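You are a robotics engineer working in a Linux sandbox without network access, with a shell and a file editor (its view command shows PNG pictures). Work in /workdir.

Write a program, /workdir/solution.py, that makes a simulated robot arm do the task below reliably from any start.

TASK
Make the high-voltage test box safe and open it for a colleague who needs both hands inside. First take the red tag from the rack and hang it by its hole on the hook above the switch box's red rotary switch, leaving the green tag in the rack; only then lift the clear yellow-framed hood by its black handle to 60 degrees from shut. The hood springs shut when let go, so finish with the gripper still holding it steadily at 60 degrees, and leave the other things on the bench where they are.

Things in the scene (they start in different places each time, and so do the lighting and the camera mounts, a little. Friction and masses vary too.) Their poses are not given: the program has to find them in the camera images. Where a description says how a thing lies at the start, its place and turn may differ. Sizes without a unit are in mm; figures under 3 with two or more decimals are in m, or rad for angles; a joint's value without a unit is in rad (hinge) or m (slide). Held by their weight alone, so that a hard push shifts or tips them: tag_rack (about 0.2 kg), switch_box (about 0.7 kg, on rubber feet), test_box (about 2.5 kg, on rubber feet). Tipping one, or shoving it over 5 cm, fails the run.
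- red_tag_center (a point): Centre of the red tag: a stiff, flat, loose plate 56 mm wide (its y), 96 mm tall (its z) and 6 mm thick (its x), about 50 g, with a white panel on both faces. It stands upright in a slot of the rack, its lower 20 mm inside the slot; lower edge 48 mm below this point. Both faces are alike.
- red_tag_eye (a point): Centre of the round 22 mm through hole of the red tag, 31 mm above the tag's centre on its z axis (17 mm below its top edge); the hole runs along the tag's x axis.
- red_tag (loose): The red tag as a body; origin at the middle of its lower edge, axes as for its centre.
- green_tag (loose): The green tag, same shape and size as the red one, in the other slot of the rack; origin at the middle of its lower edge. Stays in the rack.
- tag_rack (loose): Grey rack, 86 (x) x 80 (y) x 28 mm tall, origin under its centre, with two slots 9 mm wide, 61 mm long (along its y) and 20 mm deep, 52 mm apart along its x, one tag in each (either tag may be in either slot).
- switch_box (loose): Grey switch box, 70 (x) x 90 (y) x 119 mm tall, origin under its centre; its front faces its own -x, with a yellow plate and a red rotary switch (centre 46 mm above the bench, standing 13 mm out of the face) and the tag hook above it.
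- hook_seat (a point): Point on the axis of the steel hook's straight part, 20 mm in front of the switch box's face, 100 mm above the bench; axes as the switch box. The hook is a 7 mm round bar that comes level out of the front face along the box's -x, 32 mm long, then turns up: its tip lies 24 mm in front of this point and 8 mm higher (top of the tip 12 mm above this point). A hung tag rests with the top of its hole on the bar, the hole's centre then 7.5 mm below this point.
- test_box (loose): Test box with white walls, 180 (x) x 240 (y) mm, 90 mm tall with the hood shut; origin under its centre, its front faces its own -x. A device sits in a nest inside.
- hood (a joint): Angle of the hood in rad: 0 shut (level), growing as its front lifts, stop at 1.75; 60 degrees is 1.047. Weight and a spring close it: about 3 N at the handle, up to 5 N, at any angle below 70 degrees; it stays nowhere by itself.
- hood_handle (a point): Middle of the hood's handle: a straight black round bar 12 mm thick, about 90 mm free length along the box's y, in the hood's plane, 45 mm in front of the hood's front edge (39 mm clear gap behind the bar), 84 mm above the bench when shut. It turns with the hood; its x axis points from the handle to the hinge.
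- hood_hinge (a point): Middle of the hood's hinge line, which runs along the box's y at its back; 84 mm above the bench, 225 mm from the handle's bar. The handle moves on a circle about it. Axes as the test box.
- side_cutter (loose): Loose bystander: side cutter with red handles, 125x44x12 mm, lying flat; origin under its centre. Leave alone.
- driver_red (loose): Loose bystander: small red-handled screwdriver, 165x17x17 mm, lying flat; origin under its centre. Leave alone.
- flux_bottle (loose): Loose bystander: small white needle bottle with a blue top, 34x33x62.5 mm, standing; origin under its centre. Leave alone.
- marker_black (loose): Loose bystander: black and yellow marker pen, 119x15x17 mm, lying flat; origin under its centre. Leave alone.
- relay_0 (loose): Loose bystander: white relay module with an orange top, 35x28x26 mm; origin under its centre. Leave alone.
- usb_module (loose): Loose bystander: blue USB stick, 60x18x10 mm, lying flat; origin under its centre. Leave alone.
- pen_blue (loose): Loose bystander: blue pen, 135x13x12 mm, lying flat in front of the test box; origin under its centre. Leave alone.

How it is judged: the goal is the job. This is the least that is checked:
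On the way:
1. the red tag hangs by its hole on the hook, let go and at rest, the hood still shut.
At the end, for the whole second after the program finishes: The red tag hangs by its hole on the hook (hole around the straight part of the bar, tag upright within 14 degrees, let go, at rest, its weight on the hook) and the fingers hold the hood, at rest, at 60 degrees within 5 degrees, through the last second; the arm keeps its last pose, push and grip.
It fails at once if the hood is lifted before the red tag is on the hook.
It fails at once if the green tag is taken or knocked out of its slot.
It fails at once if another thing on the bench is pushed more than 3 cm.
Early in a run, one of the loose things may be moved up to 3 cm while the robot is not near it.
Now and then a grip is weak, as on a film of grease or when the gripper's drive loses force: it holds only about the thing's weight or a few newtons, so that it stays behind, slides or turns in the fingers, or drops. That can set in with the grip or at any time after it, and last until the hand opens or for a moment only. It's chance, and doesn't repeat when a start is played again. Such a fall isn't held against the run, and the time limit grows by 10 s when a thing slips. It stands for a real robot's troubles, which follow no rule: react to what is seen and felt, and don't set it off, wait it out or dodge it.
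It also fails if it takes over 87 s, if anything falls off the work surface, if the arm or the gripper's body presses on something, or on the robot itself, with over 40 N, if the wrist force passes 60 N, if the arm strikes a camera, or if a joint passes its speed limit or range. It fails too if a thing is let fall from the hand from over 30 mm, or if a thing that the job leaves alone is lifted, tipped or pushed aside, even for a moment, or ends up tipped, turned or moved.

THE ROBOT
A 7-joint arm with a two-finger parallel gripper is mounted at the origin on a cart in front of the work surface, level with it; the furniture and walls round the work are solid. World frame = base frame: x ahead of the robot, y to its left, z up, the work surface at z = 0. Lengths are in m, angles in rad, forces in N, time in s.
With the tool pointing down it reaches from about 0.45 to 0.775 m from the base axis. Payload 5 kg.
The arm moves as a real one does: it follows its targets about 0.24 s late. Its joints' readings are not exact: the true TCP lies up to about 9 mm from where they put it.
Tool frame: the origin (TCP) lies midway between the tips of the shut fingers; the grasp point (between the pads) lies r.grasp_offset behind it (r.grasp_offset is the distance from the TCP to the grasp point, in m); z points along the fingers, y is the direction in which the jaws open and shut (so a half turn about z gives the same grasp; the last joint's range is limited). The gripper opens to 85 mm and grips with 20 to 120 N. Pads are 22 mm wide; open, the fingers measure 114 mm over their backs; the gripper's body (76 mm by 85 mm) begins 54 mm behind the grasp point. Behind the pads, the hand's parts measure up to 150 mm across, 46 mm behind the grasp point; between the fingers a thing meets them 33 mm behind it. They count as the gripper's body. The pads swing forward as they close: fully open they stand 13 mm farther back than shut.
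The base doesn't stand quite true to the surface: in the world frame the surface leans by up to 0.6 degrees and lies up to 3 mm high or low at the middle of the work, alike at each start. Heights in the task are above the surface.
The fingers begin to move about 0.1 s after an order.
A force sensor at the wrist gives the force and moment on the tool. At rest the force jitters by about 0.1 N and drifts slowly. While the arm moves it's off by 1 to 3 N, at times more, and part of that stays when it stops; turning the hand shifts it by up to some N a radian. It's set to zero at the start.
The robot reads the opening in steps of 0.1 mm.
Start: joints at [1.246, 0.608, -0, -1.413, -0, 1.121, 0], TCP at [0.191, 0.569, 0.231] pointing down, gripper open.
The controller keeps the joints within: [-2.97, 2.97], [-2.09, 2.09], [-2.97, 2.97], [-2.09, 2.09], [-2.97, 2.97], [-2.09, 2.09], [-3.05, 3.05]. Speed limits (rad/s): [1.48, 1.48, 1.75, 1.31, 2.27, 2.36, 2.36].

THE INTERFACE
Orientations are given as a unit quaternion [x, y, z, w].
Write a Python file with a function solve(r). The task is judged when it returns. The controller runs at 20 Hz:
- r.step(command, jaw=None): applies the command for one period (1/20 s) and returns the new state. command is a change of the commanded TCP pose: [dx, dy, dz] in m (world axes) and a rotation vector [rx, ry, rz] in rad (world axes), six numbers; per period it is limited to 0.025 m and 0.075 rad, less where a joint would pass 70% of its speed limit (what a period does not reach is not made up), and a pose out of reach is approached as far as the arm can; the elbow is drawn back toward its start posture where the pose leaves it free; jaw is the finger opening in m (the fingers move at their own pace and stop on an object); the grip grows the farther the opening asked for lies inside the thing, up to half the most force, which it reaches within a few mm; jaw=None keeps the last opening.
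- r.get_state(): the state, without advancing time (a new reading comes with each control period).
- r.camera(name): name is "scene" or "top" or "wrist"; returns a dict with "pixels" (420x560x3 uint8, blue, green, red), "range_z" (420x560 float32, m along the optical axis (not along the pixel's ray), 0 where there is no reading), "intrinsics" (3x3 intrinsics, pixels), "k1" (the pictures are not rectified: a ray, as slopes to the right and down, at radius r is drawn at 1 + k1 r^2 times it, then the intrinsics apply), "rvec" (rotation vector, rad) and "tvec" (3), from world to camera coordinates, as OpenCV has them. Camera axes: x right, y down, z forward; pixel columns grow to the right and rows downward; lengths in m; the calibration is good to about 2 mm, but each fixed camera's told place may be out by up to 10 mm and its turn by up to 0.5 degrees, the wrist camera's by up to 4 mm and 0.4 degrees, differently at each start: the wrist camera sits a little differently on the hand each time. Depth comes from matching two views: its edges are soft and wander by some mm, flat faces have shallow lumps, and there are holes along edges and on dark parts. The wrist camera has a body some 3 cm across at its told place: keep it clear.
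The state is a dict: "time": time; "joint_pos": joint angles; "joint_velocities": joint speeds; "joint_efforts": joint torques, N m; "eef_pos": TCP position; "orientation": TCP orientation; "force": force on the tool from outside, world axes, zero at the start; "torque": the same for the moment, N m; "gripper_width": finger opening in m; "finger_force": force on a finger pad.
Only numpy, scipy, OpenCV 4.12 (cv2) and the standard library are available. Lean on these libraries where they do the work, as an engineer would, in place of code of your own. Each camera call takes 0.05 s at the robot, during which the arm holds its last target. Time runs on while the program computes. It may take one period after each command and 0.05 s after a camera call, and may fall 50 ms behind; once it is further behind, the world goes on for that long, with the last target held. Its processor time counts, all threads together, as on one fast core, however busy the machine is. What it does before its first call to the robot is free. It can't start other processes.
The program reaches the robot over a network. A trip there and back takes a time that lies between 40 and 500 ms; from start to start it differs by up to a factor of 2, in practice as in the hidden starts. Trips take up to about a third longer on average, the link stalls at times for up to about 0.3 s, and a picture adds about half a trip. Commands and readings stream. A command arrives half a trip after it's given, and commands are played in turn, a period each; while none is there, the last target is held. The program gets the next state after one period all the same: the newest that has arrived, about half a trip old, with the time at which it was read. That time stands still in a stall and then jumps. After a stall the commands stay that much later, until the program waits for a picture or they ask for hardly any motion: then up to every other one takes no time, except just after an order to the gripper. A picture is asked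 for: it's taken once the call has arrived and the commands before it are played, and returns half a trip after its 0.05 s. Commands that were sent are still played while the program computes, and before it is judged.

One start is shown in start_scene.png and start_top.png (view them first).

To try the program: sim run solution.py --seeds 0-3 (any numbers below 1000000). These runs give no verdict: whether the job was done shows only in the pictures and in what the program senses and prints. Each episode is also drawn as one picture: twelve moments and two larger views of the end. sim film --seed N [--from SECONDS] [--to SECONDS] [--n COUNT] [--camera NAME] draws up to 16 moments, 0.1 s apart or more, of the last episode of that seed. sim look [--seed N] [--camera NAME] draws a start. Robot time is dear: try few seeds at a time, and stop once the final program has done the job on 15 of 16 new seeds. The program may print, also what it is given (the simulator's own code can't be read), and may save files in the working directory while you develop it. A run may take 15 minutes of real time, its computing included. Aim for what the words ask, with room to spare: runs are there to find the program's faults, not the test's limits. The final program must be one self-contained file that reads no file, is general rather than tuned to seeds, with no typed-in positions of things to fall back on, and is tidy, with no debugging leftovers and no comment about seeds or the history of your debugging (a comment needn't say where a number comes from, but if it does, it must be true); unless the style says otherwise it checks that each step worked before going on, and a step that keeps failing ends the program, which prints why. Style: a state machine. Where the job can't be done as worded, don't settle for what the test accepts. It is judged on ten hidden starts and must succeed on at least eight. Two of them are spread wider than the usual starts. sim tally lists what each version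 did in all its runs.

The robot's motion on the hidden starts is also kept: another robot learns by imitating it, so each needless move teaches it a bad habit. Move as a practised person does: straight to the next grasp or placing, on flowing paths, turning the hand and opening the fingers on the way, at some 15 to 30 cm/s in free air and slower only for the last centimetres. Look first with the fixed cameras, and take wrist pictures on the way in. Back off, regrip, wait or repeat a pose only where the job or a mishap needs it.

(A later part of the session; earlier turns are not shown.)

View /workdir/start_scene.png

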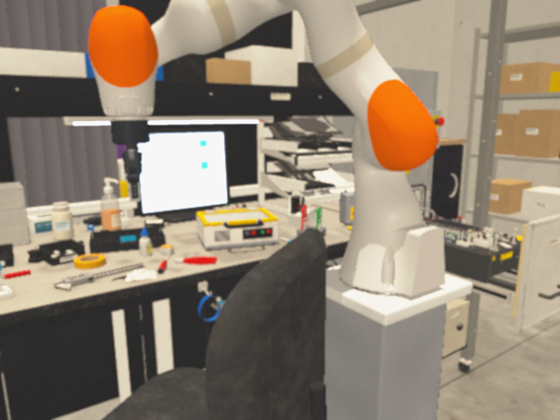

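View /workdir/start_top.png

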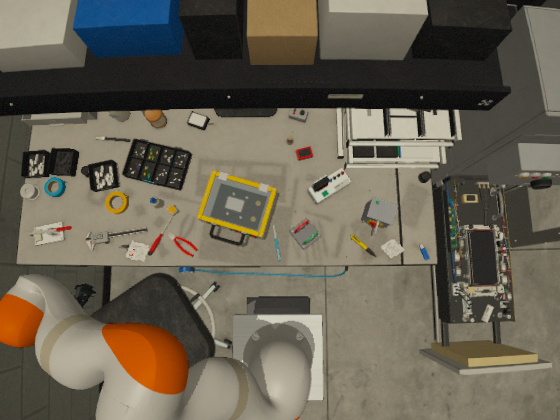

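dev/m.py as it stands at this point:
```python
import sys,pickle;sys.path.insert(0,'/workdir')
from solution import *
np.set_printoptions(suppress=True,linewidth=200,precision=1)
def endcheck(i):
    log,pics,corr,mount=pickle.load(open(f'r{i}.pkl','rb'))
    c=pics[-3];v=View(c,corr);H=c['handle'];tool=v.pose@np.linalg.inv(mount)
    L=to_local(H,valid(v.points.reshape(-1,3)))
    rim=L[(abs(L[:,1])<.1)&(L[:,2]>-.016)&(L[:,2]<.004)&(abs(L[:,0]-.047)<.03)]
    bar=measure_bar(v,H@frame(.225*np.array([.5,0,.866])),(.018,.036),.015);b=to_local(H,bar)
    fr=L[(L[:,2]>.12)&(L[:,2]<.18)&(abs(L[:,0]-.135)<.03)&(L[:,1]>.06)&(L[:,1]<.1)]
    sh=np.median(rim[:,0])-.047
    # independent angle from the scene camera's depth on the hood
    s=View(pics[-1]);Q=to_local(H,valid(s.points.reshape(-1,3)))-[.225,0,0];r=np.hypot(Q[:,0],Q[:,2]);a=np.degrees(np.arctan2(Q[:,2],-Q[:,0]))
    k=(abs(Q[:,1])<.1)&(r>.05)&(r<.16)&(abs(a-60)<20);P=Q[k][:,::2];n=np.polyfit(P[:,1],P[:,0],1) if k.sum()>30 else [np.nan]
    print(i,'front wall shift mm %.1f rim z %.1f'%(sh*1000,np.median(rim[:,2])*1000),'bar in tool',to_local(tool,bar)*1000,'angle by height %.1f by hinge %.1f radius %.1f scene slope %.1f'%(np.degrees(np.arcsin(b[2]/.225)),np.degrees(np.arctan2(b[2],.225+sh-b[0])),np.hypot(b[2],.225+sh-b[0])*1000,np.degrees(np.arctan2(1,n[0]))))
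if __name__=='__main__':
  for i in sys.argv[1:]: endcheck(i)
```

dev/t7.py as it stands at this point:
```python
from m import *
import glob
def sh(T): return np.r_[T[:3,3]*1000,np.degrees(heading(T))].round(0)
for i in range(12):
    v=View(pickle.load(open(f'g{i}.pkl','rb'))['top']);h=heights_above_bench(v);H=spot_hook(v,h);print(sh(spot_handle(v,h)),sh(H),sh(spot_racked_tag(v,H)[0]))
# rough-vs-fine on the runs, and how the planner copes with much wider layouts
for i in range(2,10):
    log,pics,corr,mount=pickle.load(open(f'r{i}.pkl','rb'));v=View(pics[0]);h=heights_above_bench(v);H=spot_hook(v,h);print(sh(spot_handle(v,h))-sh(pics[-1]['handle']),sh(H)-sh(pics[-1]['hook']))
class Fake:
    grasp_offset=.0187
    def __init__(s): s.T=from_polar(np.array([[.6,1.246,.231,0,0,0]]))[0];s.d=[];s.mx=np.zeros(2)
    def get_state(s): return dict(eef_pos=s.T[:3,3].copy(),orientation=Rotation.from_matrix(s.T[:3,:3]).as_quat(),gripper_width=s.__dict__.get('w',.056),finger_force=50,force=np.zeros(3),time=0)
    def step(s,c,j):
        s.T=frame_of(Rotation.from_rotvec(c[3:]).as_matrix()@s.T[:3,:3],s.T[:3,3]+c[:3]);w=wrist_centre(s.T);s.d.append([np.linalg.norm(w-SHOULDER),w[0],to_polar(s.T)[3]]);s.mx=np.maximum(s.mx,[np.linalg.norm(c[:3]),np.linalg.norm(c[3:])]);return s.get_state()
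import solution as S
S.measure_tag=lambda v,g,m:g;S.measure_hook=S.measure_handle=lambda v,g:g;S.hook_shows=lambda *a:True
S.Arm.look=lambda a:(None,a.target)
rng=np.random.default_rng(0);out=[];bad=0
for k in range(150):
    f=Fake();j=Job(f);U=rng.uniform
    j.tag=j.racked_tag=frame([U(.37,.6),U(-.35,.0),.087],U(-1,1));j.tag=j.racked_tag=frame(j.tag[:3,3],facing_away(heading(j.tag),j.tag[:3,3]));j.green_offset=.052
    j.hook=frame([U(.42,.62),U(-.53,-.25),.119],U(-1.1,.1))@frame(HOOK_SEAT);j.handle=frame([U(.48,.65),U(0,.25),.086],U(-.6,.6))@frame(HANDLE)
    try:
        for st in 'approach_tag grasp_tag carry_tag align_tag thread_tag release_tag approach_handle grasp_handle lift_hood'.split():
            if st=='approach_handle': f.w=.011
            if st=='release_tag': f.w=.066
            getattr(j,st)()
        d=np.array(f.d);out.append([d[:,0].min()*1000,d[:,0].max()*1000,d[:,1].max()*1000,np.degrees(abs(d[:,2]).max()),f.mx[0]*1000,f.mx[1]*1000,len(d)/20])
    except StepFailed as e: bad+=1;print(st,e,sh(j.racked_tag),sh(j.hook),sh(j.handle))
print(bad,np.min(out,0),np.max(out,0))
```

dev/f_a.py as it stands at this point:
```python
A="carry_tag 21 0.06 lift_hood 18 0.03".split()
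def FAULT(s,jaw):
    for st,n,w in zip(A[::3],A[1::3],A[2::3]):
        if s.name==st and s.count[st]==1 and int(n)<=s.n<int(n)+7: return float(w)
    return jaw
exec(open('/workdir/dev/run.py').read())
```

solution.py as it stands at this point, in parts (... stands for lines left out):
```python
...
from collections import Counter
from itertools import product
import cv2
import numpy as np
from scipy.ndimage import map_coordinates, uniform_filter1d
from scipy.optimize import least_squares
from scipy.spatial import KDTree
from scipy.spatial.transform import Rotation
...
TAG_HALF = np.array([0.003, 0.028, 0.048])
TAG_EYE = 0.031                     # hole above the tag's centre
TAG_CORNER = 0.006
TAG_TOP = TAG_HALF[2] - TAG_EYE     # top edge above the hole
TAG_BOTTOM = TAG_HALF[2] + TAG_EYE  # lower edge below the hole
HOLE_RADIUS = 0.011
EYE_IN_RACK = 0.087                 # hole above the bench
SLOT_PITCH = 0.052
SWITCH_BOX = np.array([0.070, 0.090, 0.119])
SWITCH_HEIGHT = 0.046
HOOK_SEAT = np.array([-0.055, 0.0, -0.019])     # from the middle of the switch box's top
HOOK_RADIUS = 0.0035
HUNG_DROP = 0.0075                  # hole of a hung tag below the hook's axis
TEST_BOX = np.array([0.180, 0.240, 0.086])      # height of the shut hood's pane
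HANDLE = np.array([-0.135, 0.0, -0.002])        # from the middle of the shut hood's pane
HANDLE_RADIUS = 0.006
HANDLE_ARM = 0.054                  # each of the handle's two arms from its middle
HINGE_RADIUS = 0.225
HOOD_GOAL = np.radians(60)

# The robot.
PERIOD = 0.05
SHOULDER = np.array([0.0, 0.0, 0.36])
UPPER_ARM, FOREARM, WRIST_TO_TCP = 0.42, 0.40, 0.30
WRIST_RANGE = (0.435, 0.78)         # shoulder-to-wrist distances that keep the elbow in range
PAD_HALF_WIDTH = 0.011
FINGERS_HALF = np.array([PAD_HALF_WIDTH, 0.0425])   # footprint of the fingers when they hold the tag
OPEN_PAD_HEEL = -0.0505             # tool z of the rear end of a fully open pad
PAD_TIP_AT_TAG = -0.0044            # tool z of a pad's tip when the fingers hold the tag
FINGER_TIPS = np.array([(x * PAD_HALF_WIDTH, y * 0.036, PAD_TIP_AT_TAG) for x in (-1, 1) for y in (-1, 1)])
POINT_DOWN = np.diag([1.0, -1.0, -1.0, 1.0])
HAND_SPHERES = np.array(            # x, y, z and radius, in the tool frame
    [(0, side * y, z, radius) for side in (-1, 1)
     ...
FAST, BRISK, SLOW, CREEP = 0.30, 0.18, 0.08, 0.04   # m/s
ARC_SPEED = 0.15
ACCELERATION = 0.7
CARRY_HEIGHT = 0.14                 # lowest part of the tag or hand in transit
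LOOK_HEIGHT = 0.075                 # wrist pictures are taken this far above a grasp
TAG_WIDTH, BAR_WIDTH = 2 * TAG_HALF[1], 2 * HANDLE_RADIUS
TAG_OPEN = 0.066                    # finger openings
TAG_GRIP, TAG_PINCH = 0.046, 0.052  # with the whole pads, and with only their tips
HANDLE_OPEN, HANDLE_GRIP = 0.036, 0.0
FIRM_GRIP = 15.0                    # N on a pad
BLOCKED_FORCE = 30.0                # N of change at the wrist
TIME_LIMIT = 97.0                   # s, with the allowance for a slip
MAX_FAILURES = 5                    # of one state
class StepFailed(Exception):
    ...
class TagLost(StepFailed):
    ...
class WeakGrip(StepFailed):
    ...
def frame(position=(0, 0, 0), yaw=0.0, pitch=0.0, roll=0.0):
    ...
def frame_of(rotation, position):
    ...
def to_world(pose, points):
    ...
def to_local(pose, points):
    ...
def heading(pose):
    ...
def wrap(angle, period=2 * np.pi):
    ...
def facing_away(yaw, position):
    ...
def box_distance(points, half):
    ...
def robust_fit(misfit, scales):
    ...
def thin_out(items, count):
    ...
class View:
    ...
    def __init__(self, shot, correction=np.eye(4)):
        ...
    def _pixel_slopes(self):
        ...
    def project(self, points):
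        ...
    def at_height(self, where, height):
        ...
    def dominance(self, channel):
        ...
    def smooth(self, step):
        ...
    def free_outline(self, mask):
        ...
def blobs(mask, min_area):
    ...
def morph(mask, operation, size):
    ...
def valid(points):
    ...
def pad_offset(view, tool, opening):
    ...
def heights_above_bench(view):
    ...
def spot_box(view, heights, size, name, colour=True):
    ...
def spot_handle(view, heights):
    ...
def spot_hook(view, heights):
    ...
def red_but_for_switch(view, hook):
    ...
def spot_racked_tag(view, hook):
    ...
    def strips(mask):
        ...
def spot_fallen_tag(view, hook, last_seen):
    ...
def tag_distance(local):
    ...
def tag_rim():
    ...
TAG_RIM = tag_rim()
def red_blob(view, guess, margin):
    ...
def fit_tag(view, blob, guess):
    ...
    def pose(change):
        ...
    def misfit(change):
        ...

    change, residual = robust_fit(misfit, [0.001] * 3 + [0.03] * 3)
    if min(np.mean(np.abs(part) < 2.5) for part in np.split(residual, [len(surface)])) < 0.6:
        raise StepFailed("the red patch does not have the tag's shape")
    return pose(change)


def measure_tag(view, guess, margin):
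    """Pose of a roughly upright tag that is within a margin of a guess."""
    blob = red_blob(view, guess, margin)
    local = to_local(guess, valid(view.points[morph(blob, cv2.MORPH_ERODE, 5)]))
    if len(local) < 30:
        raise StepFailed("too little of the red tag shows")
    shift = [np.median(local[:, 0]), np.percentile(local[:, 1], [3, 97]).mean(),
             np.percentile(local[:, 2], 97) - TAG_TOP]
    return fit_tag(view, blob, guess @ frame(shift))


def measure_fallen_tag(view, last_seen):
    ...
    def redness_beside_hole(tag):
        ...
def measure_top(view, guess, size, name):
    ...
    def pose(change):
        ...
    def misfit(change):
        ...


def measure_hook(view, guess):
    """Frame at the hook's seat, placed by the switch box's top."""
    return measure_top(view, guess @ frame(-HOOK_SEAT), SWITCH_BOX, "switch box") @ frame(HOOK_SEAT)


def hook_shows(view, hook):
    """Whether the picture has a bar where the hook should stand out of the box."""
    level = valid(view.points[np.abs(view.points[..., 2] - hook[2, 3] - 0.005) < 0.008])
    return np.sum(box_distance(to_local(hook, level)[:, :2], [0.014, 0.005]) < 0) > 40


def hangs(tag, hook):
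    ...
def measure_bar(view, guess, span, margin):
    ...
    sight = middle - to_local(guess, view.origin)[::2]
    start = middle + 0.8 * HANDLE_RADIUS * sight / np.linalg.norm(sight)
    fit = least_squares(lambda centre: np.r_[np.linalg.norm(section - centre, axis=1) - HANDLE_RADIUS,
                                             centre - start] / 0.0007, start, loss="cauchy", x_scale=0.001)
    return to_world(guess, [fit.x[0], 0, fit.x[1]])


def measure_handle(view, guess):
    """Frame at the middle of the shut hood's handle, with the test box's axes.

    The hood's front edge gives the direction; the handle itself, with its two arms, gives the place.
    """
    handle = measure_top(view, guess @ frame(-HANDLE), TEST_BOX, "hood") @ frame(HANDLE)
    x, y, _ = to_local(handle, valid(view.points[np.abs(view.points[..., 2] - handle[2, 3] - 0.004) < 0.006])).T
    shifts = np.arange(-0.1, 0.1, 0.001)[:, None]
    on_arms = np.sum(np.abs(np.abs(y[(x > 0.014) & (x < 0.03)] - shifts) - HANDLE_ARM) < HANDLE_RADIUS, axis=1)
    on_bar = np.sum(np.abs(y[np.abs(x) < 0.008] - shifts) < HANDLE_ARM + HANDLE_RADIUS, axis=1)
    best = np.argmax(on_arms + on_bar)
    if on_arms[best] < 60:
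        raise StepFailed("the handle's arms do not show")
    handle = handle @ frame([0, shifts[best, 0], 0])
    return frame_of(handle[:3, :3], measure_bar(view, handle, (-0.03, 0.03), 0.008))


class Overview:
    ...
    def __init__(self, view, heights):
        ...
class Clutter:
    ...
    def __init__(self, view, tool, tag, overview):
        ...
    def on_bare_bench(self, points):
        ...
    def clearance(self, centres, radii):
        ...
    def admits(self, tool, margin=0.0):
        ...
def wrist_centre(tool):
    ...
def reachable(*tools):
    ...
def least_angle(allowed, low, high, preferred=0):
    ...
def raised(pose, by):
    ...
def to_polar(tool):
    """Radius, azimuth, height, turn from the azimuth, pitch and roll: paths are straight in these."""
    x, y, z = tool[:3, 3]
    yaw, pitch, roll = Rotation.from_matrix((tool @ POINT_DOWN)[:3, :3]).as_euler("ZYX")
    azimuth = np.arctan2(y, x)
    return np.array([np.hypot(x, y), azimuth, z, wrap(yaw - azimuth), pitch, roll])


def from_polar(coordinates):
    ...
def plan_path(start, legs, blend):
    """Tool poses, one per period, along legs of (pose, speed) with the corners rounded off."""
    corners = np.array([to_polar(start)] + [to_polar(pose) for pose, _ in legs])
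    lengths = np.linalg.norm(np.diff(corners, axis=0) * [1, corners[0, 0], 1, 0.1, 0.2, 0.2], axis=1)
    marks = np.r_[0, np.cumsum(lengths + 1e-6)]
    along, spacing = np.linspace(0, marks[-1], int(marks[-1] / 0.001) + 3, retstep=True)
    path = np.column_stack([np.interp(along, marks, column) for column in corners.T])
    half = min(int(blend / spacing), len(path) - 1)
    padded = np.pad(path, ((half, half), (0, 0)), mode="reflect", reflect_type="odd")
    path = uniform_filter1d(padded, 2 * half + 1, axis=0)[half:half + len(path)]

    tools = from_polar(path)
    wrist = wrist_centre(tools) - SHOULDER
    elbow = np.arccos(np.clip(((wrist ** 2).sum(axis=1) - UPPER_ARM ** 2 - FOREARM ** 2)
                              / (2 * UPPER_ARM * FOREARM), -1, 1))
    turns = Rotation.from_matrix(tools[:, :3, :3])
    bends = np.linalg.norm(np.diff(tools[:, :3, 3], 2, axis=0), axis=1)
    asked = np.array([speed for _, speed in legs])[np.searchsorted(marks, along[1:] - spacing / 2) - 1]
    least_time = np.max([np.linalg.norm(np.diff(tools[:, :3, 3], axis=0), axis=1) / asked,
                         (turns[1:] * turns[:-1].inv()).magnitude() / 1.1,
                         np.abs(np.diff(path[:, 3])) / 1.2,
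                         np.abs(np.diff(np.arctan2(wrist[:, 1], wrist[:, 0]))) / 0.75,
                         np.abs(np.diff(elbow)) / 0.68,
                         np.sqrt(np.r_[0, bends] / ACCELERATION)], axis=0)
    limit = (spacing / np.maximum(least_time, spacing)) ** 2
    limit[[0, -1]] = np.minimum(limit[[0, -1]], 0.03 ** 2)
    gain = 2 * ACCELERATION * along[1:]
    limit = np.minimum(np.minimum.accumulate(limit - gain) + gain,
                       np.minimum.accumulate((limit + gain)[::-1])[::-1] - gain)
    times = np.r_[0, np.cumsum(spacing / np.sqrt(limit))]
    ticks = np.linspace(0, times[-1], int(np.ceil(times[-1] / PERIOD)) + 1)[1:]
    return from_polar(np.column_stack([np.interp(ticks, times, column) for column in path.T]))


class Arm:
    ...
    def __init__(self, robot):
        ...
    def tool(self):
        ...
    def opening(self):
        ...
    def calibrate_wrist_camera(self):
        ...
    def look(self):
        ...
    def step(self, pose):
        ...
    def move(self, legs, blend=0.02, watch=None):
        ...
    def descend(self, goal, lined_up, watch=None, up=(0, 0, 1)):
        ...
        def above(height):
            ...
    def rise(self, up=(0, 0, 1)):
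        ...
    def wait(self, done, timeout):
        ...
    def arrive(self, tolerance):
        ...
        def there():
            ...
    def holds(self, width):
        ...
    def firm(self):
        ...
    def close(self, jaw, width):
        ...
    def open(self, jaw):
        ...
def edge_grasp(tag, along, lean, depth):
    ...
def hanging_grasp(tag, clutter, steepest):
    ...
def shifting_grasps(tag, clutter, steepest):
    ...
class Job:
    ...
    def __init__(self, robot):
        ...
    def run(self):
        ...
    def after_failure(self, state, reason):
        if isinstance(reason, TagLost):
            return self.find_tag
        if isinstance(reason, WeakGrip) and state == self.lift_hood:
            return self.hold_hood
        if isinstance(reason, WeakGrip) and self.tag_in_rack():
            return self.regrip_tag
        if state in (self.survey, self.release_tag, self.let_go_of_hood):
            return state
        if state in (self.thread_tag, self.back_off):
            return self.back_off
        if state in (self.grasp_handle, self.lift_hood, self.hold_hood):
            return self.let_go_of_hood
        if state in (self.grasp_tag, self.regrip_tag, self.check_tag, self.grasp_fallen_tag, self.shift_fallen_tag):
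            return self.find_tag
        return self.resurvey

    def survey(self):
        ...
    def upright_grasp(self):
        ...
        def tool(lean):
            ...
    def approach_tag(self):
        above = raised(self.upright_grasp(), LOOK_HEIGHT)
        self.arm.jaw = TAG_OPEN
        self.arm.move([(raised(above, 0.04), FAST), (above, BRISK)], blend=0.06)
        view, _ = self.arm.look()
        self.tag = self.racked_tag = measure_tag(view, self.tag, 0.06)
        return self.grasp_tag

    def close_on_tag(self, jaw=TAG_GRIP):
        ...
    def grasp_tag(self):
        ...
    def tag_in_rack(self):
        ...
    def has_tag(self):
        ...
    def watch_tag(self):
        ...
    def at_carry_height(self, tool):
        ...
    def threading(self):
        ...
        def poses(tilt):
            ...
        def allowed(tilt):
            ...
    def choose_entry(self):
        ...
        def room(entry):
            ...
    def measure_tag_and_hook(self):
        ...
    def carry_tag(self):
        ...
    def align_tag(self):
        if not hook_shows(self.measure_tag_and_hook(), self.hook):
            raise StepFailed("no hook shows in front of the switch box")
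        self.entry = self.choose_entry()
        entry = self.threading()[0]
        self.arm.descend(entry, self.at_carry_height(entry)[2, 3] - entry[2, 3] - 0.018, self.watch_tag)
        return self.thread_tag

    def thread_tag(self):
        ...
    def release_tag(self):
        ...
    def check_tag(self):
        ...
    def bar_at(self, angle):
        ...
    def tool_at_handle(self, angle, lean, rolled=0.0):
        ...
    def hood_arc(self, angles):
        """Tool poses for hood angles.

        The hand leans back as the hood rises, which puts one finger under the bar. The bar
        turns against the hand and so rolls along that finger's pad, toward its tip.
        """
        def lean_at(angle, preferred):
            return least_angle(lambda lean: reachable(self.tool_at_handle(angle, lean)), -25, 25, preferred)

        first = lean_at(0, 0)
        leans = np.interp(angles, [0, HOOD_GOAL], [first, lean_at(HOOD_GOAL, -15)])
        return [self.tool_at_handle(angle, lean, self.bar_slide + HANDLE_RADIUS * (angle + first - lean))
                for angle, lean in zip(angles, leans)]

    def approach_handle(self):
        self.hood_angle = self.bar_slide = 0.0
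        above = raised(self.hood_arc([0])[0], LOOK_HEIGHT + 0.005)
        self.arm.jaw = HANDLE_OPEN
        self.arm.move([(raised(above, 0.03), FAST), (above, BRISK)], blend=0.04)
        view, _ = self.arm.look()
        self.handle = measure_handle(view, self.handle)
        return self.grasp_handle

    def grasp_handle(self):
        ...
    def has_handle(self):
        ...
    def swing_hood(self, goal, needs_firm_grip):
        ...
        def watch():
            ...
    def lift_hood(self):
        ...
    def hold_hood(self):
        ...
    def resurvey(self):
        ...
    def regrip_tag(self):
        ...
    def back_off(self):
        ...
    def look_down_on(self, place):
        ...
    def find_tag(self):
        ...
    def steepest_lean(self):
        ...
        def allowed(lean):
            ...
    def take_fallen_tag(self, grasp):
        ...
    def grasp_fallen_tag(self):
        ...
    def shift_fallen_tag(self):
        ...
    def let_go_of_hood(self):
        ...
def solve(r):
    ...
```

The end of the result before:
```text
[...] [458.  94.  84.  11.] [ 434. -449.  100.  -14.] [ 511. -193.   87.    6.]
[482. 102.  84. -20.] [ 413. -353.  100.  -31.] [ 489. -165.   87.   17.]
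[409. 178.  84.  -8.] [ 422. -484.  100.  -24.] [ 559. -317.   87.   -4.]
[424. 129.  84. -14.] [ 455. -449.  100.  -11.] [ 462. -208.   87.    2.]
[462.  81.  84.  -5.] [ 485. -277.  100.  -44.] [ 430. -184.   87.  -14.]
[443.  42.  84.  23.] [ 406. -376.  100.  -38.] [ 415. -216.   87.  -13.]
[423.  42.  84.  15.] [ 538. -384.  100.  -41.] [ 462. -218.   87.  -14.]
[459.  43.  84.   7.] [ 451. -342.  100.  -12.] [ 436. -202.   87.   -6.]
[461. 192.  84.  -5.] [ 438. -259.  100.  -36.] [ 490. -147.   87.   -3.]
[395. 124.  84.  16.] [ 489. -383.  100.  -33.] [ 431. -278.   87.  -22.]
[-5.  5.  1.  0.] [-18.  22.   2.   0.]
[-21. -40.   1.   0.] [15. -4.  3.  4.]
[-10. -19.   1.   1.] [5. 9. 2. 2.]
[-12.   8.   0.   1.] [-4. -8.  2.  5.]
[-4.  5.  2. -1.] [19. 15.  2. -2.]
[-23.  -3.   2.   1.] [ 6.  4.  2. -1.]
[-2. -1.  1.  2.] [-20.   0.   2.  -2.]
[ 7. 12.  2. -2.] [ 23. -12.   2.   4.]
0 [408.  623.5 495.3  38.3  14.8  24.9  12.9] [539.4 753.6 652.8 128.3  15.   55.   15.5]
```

```bash
cd /workdir; python3 - <<'E'
exec(open('dev/ed.py').read())
rep("leans = np.interp(angles, [0, HOOD_GOAL], [first, lean_at(HOOD_GOAL, -15)])","leans = first + (lean_at(HOOD_GOAL, -15) - first) * (np.asarray(angles) / HOOD_GOAL) ** 2")
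save()
E
cd dev; python3 - <<'E'
s=open('t7.py').read()
s=s[:s.index("for i in range(12)")]+s[s.index("class Fake"):]
s=s.replace("            getattr(j,st)()","            n=len(f.d);getattr(j,st)();d=np.array(f.d[n:])\n            if d[:,0].min()<.424 or d[:,1].max()>.615: print(st,d[:,0].min().round(3),d[:,1].max().round(3),sh(j.racked_tag),sh(j.hook),sh(j.handle))")
open('t8.py','w').write(s)
E
python3 t8.py
```

```text
approach_tag 0.624 0.626 [ 575. -270.   87.   14.] [ 382. -288.  100.   -9.] [404. 287.  84. -30.]
approach_tag 0.624 0.626 [ 574. -271.   87.  -43.] [ 428. -343.  100.  -25.] [487. 174.  84. -15.]
approach_handle 0.536 0.618 [465. -64.  87.  14.] [ 562. -403.  100.  -25.] [458. 268.  84. -24.]
approach_tag 0.624 0.635 [ 599. -239.   87.  -36.] [ 543. -286.  100.  -17.] [514. 192.  84.  17.]
approach_tag 0.624 0.62 [ 568. -263.   87.  -41.] [ 520. -287.  100.  -52.] [413. 218.  84.   4.]
approach_tag 0.624 0.615 [ 594. -174.   87.   29.] [ 548. -393.  100.   -4.] [471.  31.  84.  18.]
approach_tag 0.624 0.621 [ 542. -320.   87.   -8.] [ 444. -475.  100.    1.] [364.  30.  84. -12.]
approach_tag 0.624 0.639 [ 598. -257.   87.   38.] [ 400. -369.  100.    3.] [467. 233.  84.   5.]
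approach_tag 0.624 0.618 [ 544. -309.   87.  -29.] [ 526. -401.  100.   -3.] [457. 247.  84. -21.]
approach_handle 0.586 0.63 [ 478. -236.   87.   27.] [ 555. -396.  100.  -52.] [518. 263.  84. -14.]
approach_tag 0.624 0.63 [ 557. -319.   87.   47.] [ 535. -438.  100.  -43.] [452.  51.  84.  16.]
approach_handle 0.486 0.616 [ 579. -209.   87.   37.] [ 572. -419.  100.  -61.] [398. 267.  84. -33.]
approach_tag 0.624 0.627 [ 588. -241.   87.   29.] [ 451. -267.  100.  -62.] [380.   7.  84.  25.]
approach_tag 0.624 0.653 [ 579. -345.   87.   12.] [ 385. -289.  100.    3.] [361. -19.  84.  23.]
0 [435.  623.5 495.3  38.3  14.8  24.9  12.9] [547.9 753.6 652.8 128.3  15.   55.   15.5]
```

```bash
cd /workdir; python3 - <<'E'
exec(open('dev/ed.py').read())
rep("""    half = min(int(blend""","""    middle = (corners[1:, 0] + corners[:-1, 0]) / 2
    sags = np.clip(middle - BASE_BERTH, 0, middle * (1 - np.cos(np.diff(corners[:, 1]) / 2)))
    progress = np.interp(along, marks, np.arange(len(marks)))
    leg = np.minimum(progress.astype(int), len(legs) - 1)
    path[:, 0] -= 4 * sags[leg] * (progress - leg) * (leg + 1 - progress)
    half = min(int(blend""")
rep("[np.searchsorted(marks, along[1:] - spacing / 2) - 1]","[leg[:-1]]")
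rep('''    """Tool poses, one per period, along legs of (pose, speed) with the corners rounded off."""''','''    """Tool poses, one per period, along legs of (pose, speed) with the corners rounded off.

    A leg is straight unless it has to bow round the robot's base. The pace is held within
    the asked speed, the acceleration and what the joints can follow.
    """''')
rep("pitch and roll: paths are straight in these.","pitch and roll of a tool pose.")
rep("PAD_HALF_WIDTH = 0.011\n","BASE_BERTH = 0.5                    # long moves keep this far from the base axis\nPAD_HALF_WIDTH = 0.011\n")
save()
E
cd dev; python3 t8.py; cd ..; sim run dev/run.py --seeds 100-107 > dev/o1.txt; grep -E "^seed .*:|peaks|failed|Giving|Done|check_tag|saved|grasp_|Error|Warn" dev/o1.txt | grep -v drawn
```

```text
0 [435.  623.1 480.5  38.3  14.8  27.9  12.9] [521.6 753.6 599.2 128.3  15.   55.   15.2]
seed 100: ran (24.33 s, 0.3 s of it while the program computed)
  peaks (forces smoothed over 0.04 s; joint_speed as a share of its limit): {'wrist_N': 14.48, 'joint_speed': 0.42}
      6.3 grasp_tag dF[ 1.2  2.  16. ] w54.9 ff60 q4 -1.75
     13.1 check_tag  rel[-4.3 -1.2 -8.3 -0.4 -1.3  1. ] hook[ 487.  -458.9   98.2  -15. ]
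     17.7 grasp_handle dF[2.5 1.9 2.2] w10.2 ff58 q4 -1.87
    Done: the red tag is on the hook, the hood held at 59.8 degrees.
    saved 25
seed 101: ran (23.42 s, 0.25 s of it while the program computed)
  peaks (forces smoothed over 0.04 s; joint_speed as a share of its limit): {'wrist_N': 17.71, 'joint_speed': 0.34}
      5.8 grasp_tag dF[ 1.3  0.9 30.4] w55.0 ff58 q4 -1.91
     12.4 check_tag  rel[-5.4  0.8 -8.  -0.2  0.4 -1.2] hook[ 444.4 -349.4   97.8  -32. ]
     17.0 grasp_handle dF[3.2 1.1 1.9] w10.2 ff58 q4 -2.01
    Done: the red tag is on the hook, the hood held at 59.8 degrees.
    saved 24
seed 102: ran (23.88 s, 0.19 s of it while the program computed)
  peaks (forces smoothed over 0.04 s; joint_speed as a share of its limit): {'wrist_N': 19.14, 'joint_speed': 0.37}
      6.4 grasp_tag dF[ 1.8  1.7 14.3] w55.5 ff21 q4 -1.54
     12.8 check_tag  rel[-4.8 -1.5 -8.3 -0.4  0.4  1. ] hook[ 465.4 -445.    98.   -17.8]
     17.4 grasp_handle dF[7.3 1.3 2.2] w10.6 ff45 q4 -1.98
    Done: the red tag is on the hook, the hood held at 59.8 degrees.
    saved 23
seed 103: ran (22.32 s, 0.18 s of it while the program computed)
  peaks (forces smoothed over 0.04 s; joint_speed as a share of its limit): {'wrist_N': 21.46, 'joint_speed': 0.44}
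      5.5 grasp_tag dF[ 1.8  2.  16.2] w55.5 ff22 q4 -2.02
     11.6 check_tag  rel[-4.4 -0.9 -8.2 -1.   0.4  1.3] hook[ 504.7 -358.3   98.6  -36.2]
     16.1 grasp_handle dF[3.4 3.2 2. ] w10.3 ff59 q4 -1.99
    Done: the red tag is on the hook, the hood held at 59.9 degrees.
    saved 22
seed 104: ran (23.27 s, 0.37 s of it while the program computed)
  peaks (forces smoothed over 0.04 s; joint_speed as a share of its limit): {'wrist_N': 16.87, 'joint_speed': 0.38}
      6.0 grasp_tag dF[ 1.8  3.3 13.8] w54.9 ff61 q4 -1.81
     12.1 check_tag  rel[-4.6 -0.3 -8.4 -0.2  0.8 -1.3] hook[ 456.1 -488.6   97.8  -20.9]
     17.1 grasp_handle dF[4.4 1.9 3. ] w10.2 ff58 q4 -2.01
    Done: the red tag is on the hook, the hood held at 59.8 degrees.
    saved 26
seed 105: ran (24.07 s, 0.18 s of it while the program computed)
  peaks (forces smoothed over 0.04 s; joint_speed as a share of its limit): {'wrist_N': 17.46, 'joint_speed': 0.36}
      6.2 grasp_tag dF[ 1.4  1.9 16.2] w54.9 ff60 q4 -1.93
     12.7 check_tag  rel[-4.8 -0.4 -8.5  0.3 -1.  -0.2] hook[ 463.3 -329.3   98.3  -30.3]
     17.4 grasp_handle dF[1.4 1.  1.7] w10.2 ff58 q4 -1.97
    Done: the red tag is on the hook, the hood held at 59.8 degrees.
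    saved 28
seed 106: ran (24.14 s, 0.13 s of it while the program computed)
  peaks (forces smoothed over 0.04 s; joint_speed as a share of its limit): {'wrist_N': 15.71, 'joint_speed': 0.37}
      6.4 grasp_tag dF[ 1.3  2.3 12.9] w54.9 ff60 q4 -1.74
     12.7 check_tag  rel[-4.4 -0.5 -8.2  1.5  0.7  0.1] hook[ 441.2 -424.2   98.   -23.1]
     17.3 grasp_handle dF[7.3 1.3 2.3] w10.2 ff58 q4 -2.01
    Done: the red tag is on the hook, the hood held at 59.8 degrees.
    saved 27
seed 107: ran (25.63 s, 0.17 s of it while the program computed)
  peaks (forces smoothed over 0.04 s; joint_speed as a share of its limit): {'wrist_N': 16.29, 'joint_speed': 0.36}
      6.2 grasp_tag dF[ 2.6  3.4 19.1] w55.0 ff59 q4 -1.79
    6.5 s, carry_tag failed: the grip on the tag went weak
     14.4 check_tag  rel[-3.9  0.3 -8.4 -0.2  0.5 -0.9] hook[ 448.3 -322.3   97.9  -35.1]
     18.9 grasp_handle dF[1.3 1.2 2.2] w10.3 ff58 q4 -1.88
    Done: the red tag is on the hook, the hood held at 59.9 degrees.
    saved 29
```

```bash
cd /workdir/dev; cat > fin.py <<'E'
from m import *
ims=[]
for i in sys.argv[1:]:
    endcheck(i);log,pics,corr,mount=pickle.load(open(f'r{i}.pkl','rb'))
    a,b=pics[0]['pixels'],pics[-2]['pixels'];cut=lambda x:cv2.resize(x[165:275,265:440],None,fx=2.6,fy=2.6,interpolation=cv2.INTER_CUBIC)
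    ims.append(np.hstack([cut(a),cut(b)]))
    P=np.array([l[3]['eef_pos'] for l in log if l[0]=='end']);print('   last-second TCP drift mm',np.ptp(P,axis=0)*1000)
t=np.array([l[3]['time'] for l in log]);P=np.array([l[3]['eef_pos'] for l in log]);k=np.r_[True,np.diff(t)>.02];t,P=t[k],P[k];v=np.linalg.norm(np.diff(P,axis=0),axis=1)/np.diff(t);nm=[l[0] for l,q in zip(log,k) if q]
g=np.full((260,ims[0].shape[1]*2,3),255,'u1');cv2.polylines(g,[np.c_[t[1:]*g.shape[1]/t[-1],250-v*650].astype('i4')],False,(0,0,0))
for j in range(1,len(nm)):
    if nm[j]!=nm[j-1]: cv2.putText(g,nm[j][:9],(int(t[j]*g.shape[1]/t[-1]),15+12*(j%3)),0,.4,(0,0,255))
cv2.imwrite('all.png',np.vstack([np.hstack(ims[i:i+2]) for i in range(0,len(ims),2)]+[g]))
E
python3 fin.py 22 23 24 25 26 27 29 28
```

View /workdir/dev/all.png

```text
22 front wall shift mm 1.7 rim z -9.4 bar in tool [  0.8   0.1 -16.1] angle by height 60.8 by hinge 59.5 radius 228.0 scene slope 118.4
   last-second TCP drift mm [0.  0.1 0.1]
23 front wall shift mm 2.1 rim z -8.9 bar in tool [  0.9   0.2 -16.5] angle by height 61.0 by hinge 59.4 radius 228.6 scene slope 118.0
   last-second TCP drift mm [0.  0.1 0.1]
24 front wall shift mm 1.7 rim z -8.5 bar in tool [  0.6   0.2 -16.3] angle by height 61.1 by hinge 59.6 radius 228.4 scene slope 115.9
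   last-second TCP drift mm [0.1 0.1 0.1]
25 front wall shift mm 2.4 rim z -9.4 bar in tool [  0.5   0.3 -16.8] angle by height 61.3 by hinge 59.5 radius 229.0 scene slope 117.5
   last-second TCP drift mm [0.  0.1 0.1]
26 front wall shift mm 2.5 rim z -8.9 bar in tool [  0.6   0.3 -16.8] angle by height 61.2 by hinge 59.4 radius 229.1 scene slope 121.5
   last-second TCP drift mm [0.  0.1 0. ]
27 front wall shift mm 0.5 rim z -8.4 bar in tool [  0.3  -0.2 -16. ] angle by height 60.9 by hinge 59.7 radius 227.7 scene slope 117.8
   last-second TCP drift mm [0.  0.1 0.1]
29 front wall shift mm 1.1 rim z -9.2 bar in tool [  0.5   0.1 -16.8] angle by height 61.3 by hinge 59.7 radius 228.6 scene slope 117.0
   last-second TCP drift mm [0.  0.1 0. ]
28 front wall shift mm 0.6 rim z -8.4 bar in tool [  0.5  -0.1 -16.8] angle by height 61.4 by hinge 59.8 radius 228.5 scene slope 119.3
   last-second TCP drift mm [0.  0.1 0. ]
```

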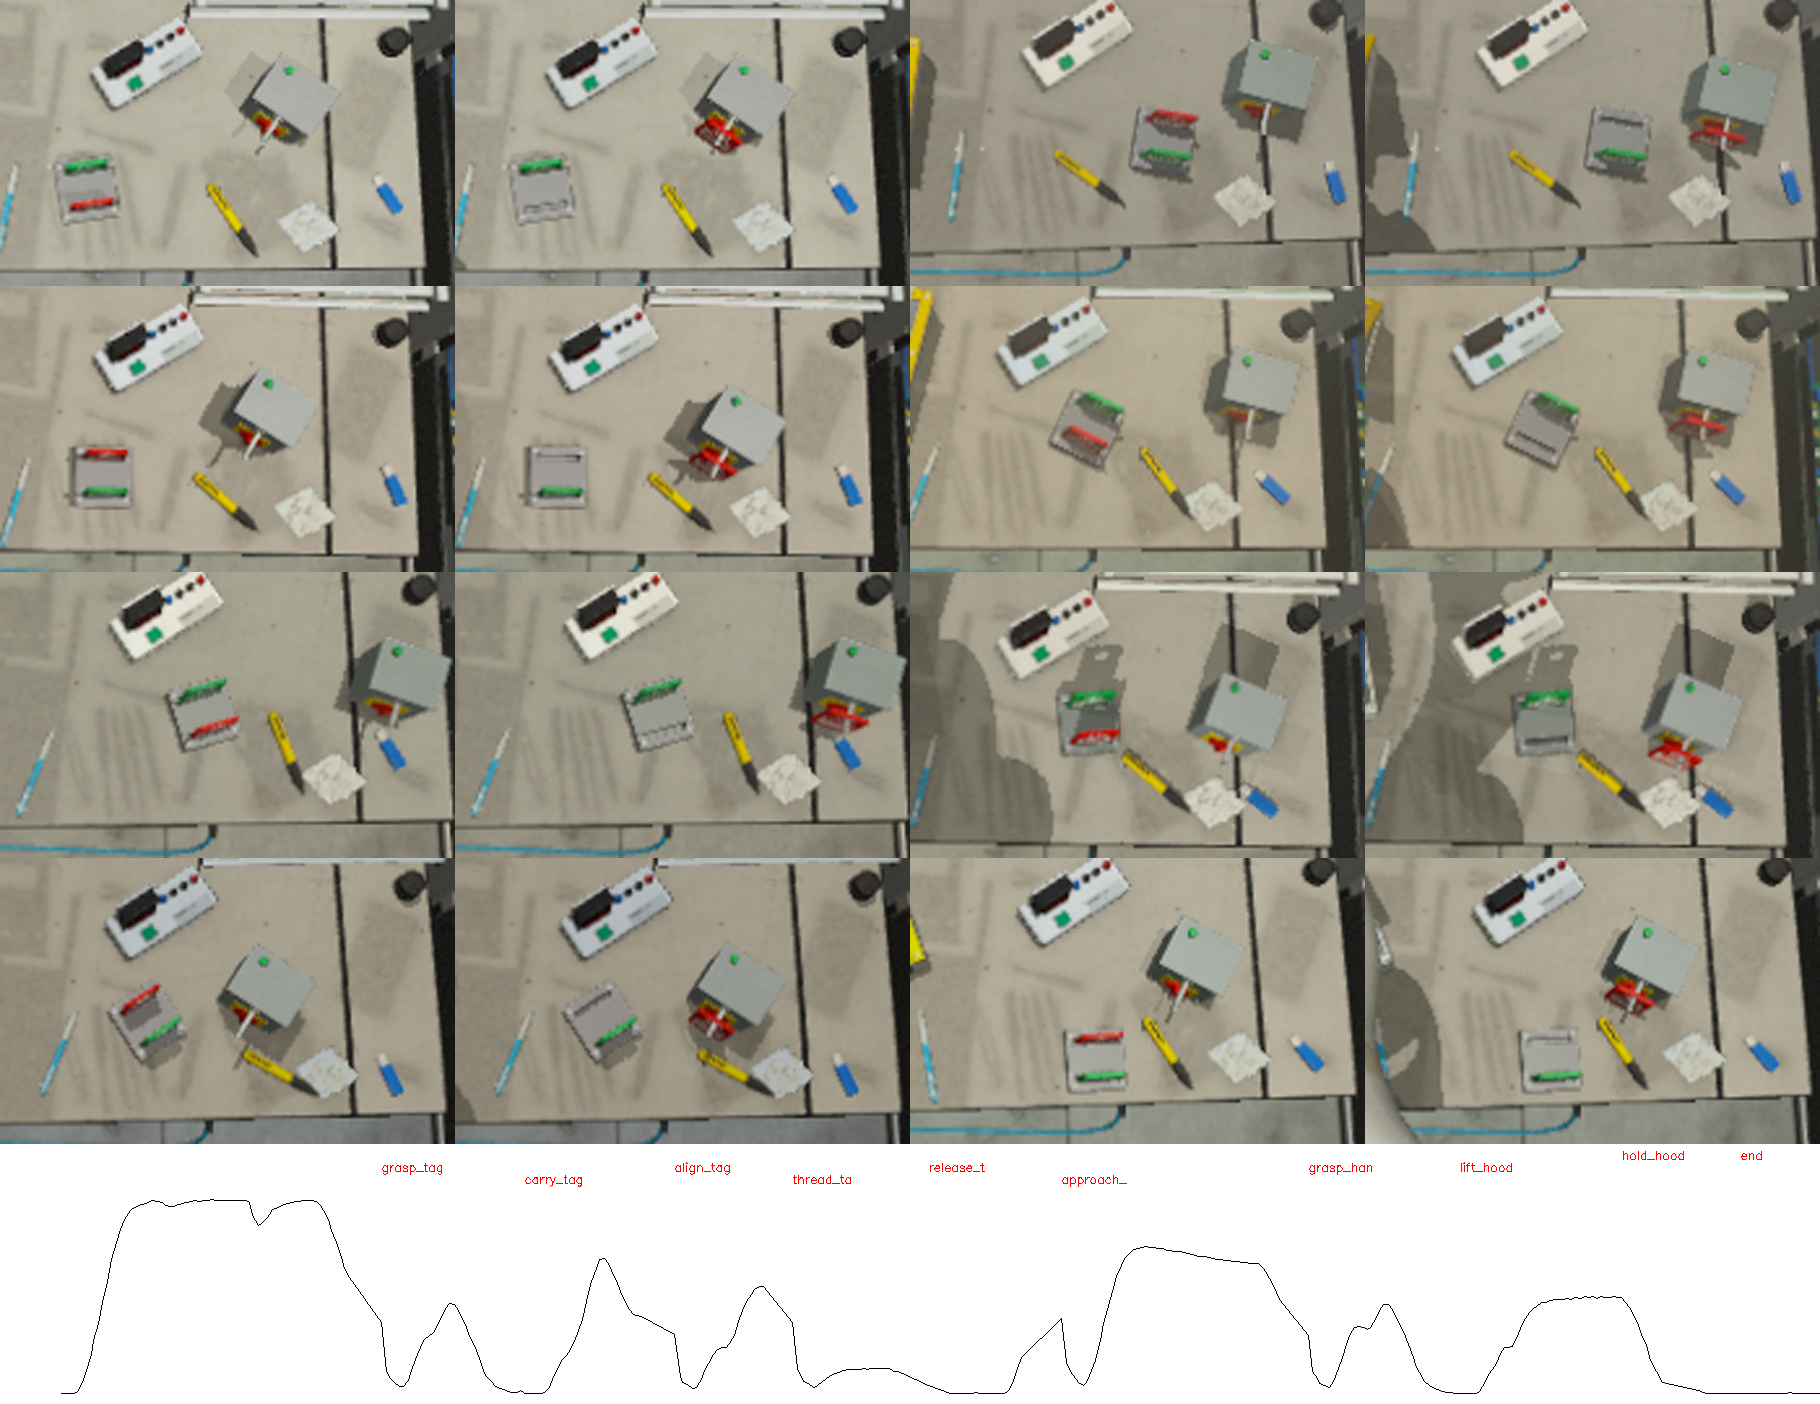

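```bash
cd /workdir/dev; python3 - <<'E'
from m import *
for i in(23,24):
    log,pics,corr,mount=pickle.load(open(f'r{i}.pkl','rb'))
    print(i,[(c['name'],(c['hook'][:2,3]*1000).round()) for c in pics if c['name'] in('align_tag','thread_tag','check_tag','approach_handle')])
E
cat > f_c.py <<'E'
def FAULT(s,jaw):
    return 0.06 if s.name=='lift_hood' and s.count['lift_hood']==1 and 8<=s.n<22 else jaw
exec(open('/workdir/dev/run.py').read())
def once(name):
    f=getattr(S,name);n=[0]
    def g(*a):
        n[0]+=1
        if n[0]==1: raise S.StepFailed('injected')
        return f(*a)
    setattr(S,name,g)
once('hook_shows');once('measure_handle');once('measure_tag');once('hangs')
E
cat > f_d.py <<'E'
def FAULT(s,jaw):
    return 0.06 if s.name=='thread_tag' and s.count['thread_tag']==1 and 13<=s.n<16 else jaw
exec(open('/workdir/dev/run.py').read())
mt=S.measure_tag;n=[0]
def g(*a):
    n[0]+=1
    return mt(*a)
S.measure_tag=g
E
cd ..; sim run dev/f_c.py --seeds 14-14 | grep -v drawn; sim run dev/f_d.py --seeds 13-13 | grep -v drawn; sed -n 285,400p solution.py; awk 'length>120' solution.py
```

```text
23 [('align_tag', array([ 493., -436.])), ('thread_tag', array([ 465., -446.])), ('thread_tag', array([ 464., -445.])), ('check_tag', array([ 466., -445.])), ('approach_handle', array([ 465., -445.]))]
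24 [('align_tag', array([ 464., -329.])), ('thread_tag', array([ 444., -349.])), ('thread_tag', array([ 444., -348.])), ('check_tag', array([ 445., -349.])), ('approach_handle', array([ 444., -349.]))]
seed 14: ran (44.68 s, 0.22 s of it while the program computed)
  peaks (forces smoothed over 0.04 s; joint_speed as a share of its limit): {'wrist_N': 18.45, 'joint_speed': 0.36}
  printed:
      0.0 survey 
      4.1 approach_tag dF[2.1 2.3 2.1] w66.0 ff0 q4 -1.86 tag[ 444.5 -182.8   87.    -8.     0.     0. ]
    4.1 s, approach_tag failed: injected
      6.5 resurvey dF[3.9 2.3 2. ] w66.0 ff0 q4 -1.87
      9.2 approach_tag dF[2.9 2.7 2. ] w66.0 ff0 q4 -1.85 tag[ 447.3 -201.7   84.1   -8.5   -0.2    0.2]
     10.7 grasp_tag dF[ 1.3  2.1 23.7] w55.0 ff59 q4 -1.87
     12.6 carry_tag dF[ 2.7  3.3 18.1] w54.9 ff63 q4 -1.86
     12.8 align_tag 
    12.8 s, align_tag failed: injected
     16.1 resurvey dF[3.2 3.4 2.4] w54.9 ff63 q4 -1.75
     19.4 carry_tag dF[2.5 2.7 1.9] w54.9 ff63 q4 -1.80
     20.6 align_tag dF[2.3 2.  1.5] w54.9 ff63 q4 -1.61
     22.4 thread_tag dF[1.  0.8 1.1] w54.9 ff63 q4 -1.61 rel[-6.  -0.5 -3.5 -0.5  0.8  0.7] hook[ 400.9 -454.    97.3  -20.4]
     23.3 release_tag dF[1.  1.6 1.5] w66.0 ff0 q4 -1.50
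     23.5 check_tag  rel[-5.1 -0.5 -8.3 -0.7  0.9 -1.1] hook[ 400.6 -454.2   97.1  -20.4]
    23.5 s, check_tag failed: injected
     24.4 find_tag dF[1.3 1.2 2. ] w66.0 ff0 q4 -1.51 tag[ 395.8 -453.3   88.6  -21.7    1.6   -0.4]
     27.5 approach_handle dF[2.4 3.  2.2] w36.0 ff0 q4 -1.90 handle[427.4 181.   84.   -5.7]
    27.5 s, approach_handle failed: injected
     30.0 resurvey dF[1.6 2.6 2.1] w36.0 ff0 q4 -1.92
     32.9 approach_handle dF[2.6 2.8 2.9] w36.0 ff0 q4 -1.93 handle[421.7 173.6  82.5  -7. ]
     34.3 grasp_handle dF[1.4 1.6 1.8] w10.3 ff58 q4 -1.96
     34.9 lift_hood dF[2.2 1.4 6.5] w12.6 ff0 q4 -1.96
    34.9 s, lift_hood failed: the grip on the handle went weak
     35.7 hold_hood dF[1.5 1.2 1.2] w15.6 ff0 q4 -1.96
    35.7 s, hold_hood failed: the hand has no firm hold of the handle
     36.4 let_go_of_hood dF[0.3 0.3 0.2] w36.0 ff0 q4 -1.94
     37.2 approach_handle dF[0.9 0.6 1.4] w36.0 ff0 q4 -1.94 handle[421.6 172.9  82.9  -7. ]
     38.6 grasp_handle dF[1.9 1.3 1.9] w10.3 ff58 q4 -1.97
     40.5 lift_hood dF[16.9  5.9  9. ] w10.0 ff58 q4 -1.97
     41.7 hold_hood dF[10.7  2.3 15.1] w10.0 ff58 q4 -1.78
    Done: the red tag is on the hook, the hood held at 59.8 degrees.
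    end w 0.009951 ff 58 [-2.5 -5.  -7.8] 60.0
    saved 30
1 run
seed 13: stopped at 10.25 s: the force at the wrist passed 60 N (10.25 s, 0.06 s of it while the program computed)
  peaks (forces smoothed over 0.04 s; joint_speed as a share of its limit): {'wrist_N': 60.57, 'joint_speed': 0.43}
  printed:
      0.0 survey 
      4.4 approach_tag dF[2.9 4.5 2.3] w66.0 ff0 q4 -1.80 tag[ 435.4 -266.6   83.8    8.7    0.5   -0.4]
      5.9 grasp_tag dF[ 1.4  3.8 14.5] w54.9 ff60 q4 -1.80
      7.5 carry_tag dF[ 3.3  3.7 18.7] w54.9 ff63 q4 -1.80
      8.8 align_tag dF[1.8 1.4 1. ] w54.9 ff63 q4 -1.52
     10.2 thread_tag dF[ 6.2  4.  31.3] w54.4 ff62 q4 -1.53 rel[-14.9   0.    2.8   0.    0.   -0. ] hook[ 536.5 -320.9   99.1  -38.2]
1 run
    red = to_local(top, view.at_height(view.dominance(2) > 0.35, SWITCH_HEIGHT))[:, :2]
    red = red[np.linalg.norm(red, axis=1) < 0.062]
    if len(red) >= 4:
        back = -np.median(red, axis=0)
        top = top @ frame(yaw=np.round(np.arctan2(back[1], back[0]) / (np.pi / 2)) * np.pi / 2)
    return top @ frame(HOOK_SEAT)


def red_but_for_switch(view, hook):
    red = view.dominance(2) > 0.3
    red[red] = np.linalg.norm(to_local(hook, view.at_height(red, SWITCH_HEIGHT))[:, :2] - [0.014, 0], axis=1) > 0.022
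    return red


def spot_racked_tag(view, hook):
    """The red tag is the red strip that stands one slot away from a like green strip.

    Returns its frame, and how far along that frame's x the green tag stands.
    """
    def strips(mask):
        for blob in blobs(morph(mask, cv2.MORPH_CLOSE, 3), 15):
            points = view.at_height(blob, EYE_IN_RACK)[:, :2]
            centre = points.mean(axis=0)
            along = np.linalg.svd(points - centre, full_matrices=False)[2][0]
            if 0.04 < np.ptp(points @ along) < 0.10 and np.linalg.norm(centre) < 0.9:
                yield centre, along

    near_bench = ~(view.points[..., 2] > 0.2)
    greens = list(strips((view.dominance(1) > 0.15) & near_bench))
    pairs = [(abs(np.linalg.norm(red - green) - SLOT_PITCH), tuple(red), tuple(green - red))
             for red, _ in strips(red_but_for_switch(view, hook) & near_bench) for green, _ in greens]
    misfit, centre, across = min(pairs, default=(np.inf, None, None))
    if misfit > 0.02:
        raise StepFailed("the rack with its two tags is not in the top picture")
    tag = frame([*centre, EYE_IN_RACK], facing_away(np.arctan2(across[1], across[0]), centre))
    return tag, np.copysign(SLOT_PITCH, tag[:2, 0] @ across)


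def spot_fallen_tag(view, hook, last_seen):
    """Place of the tag-sized red patch nearest to where the tag was last seen."""
    places = []
    for blob in blobs(morph(red_but_for_switch(view, hook), cv2.MORPH_CLOSE, 5), 30):
        points = valid(view.points[blob])
        if len(points) > 10 and -0.02 < np.median(points[:, 2]) < 0.14:
            centre, sides, _ = cv2.minAreaRect(points[:, :2].astype(np.float32))
            if 0.05 < max(sides) < 0.15 and min(sides) > 0.02 and np.linalg.norm(centre - last_seen[:2, 3]) < 0.2:
                places.append(np.r_[centre, np.median(points[:, 2])])
    if not places:
        raise StepFailed("the red tag is not in the top picture")
    return frame(min(places, key=lambda place: np.linalg.norm(place - last_seen[:3, 3])))


# ---------------------------------------------------------------- exact poses, from the wrist camera

def tag_distance(local):
    """Signed distance from the tag's surface, for points in its frame."""
    outline = box_distance(local[:, 1:] + [0, TAG_EYE], TAG_HALF[1:] - TAG_CORNER) - TAG_CORNER
    in_plane = np.maximum(outline, HOLE_RADIUS - np.linalg.norm(local[:, 1:], axis=1))
    excess = np.c_[np.abs(local[:, 0]) - TAG_HALF[0], in_plane]
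    return np.linalg.norm(np.maximum(excess, 0), axis=1) + np.minimum(excess.max(axis=1), 0)


def tag_rim():
    """Points round both faces of the tag, in its frame."""
    arc = np.linspace(0, np.pi / 2, 4)
    corner = TAG_HALF[1:] + TAG_CORNER * (np.c_[np.cos(arc), np.sin(arc)] - 1)
    return np.array([[x * TAG_HALF[0], y * across, z * up - TAG_EYE]
                     for x in (-1, 1) for y in (-1, 1) for z in (-1, 1) for across, up in corner])


TAG_RIM = tag_rim()


def red_blob(view, guess, margin):
    """The largest red patch that lies within a margin of where the tag is thought to be."""
    red = view.dominance(2) > 0.36
    away = tag_distance(to_local(guess, view.points[red])) > margin
    patches = []
    for blob in blobs(red, 300):
        inside = blob[red] & np.isfinite(view.depth[red])
        patches.append(((inside & ~away).sum() if away[inside].mean() < 0.5 else 0, blob))
    area, blob = max(patches, key=lambda patch: patch[0], default=(0, None))
    if area < 300:
        raise StepFailed("the red tag is not where it was expected")
    return blob


def fit_tag(view, blob, guess):
    """Pose of the tag that matches a red patch's depth points and its outline."""
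    surface = thin_out(valid(view.points[morph(blob, cv2.MORPH_ERODE, 5)]), 250)
    hull = cv2.convexHull(cv2.findNonZero(blob.astype(np.uint8)))
    outline = np.array([pixel for pixel in thin_out(view.free_outline(blob), 150).astype(float)
                        if cv2.pointPolygonTest(hull, pixel, True) < 1.5])
    if len(surface) < 30 or len(outline) < 20:
        raise StepFailed("too little of the red tag shows")

    def pose(change):
        return guess @ frame_of(cv2.Rodrigues(change[3:])[0], change[:3])

    def misfit(change):
        tag = pose(change)
        rim = view.project(to_world(tag, TAG_RIM))
        corners = rim[cv2.convexHull(rim.astype(np.float32), returnPoints=False)[:, 0]]
        sides = np.roll(corners, -1, axis=0) - corners
        normals = np.c_[sides[:, 1], -sides[:, 0]] / np.linalg.norm(sides, axis=1, keepdims=True)
        outside = (outline @ normals.T - (corners * normals).sum(axis=1)).max(axis=1) + 0.5
        return np.r_[tag_distance(to_local(tag, surface)) / 0.0007, outside / 0.7]

    change, residual = robust_fit(misfit, [0.001] * 3 + [0.03] * 3)
    if min(np.mean(np.abs(part) < 2.5) for part in np.split(residual, [len(surface)])) < 0.6:
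        raise StepFailed("the red patch does not have the tag's shape")
    return pose(change)


def measure_tag(view, guess, margin):
    """Pose of a roughly upright tag that is within a margin of a guess."""
```

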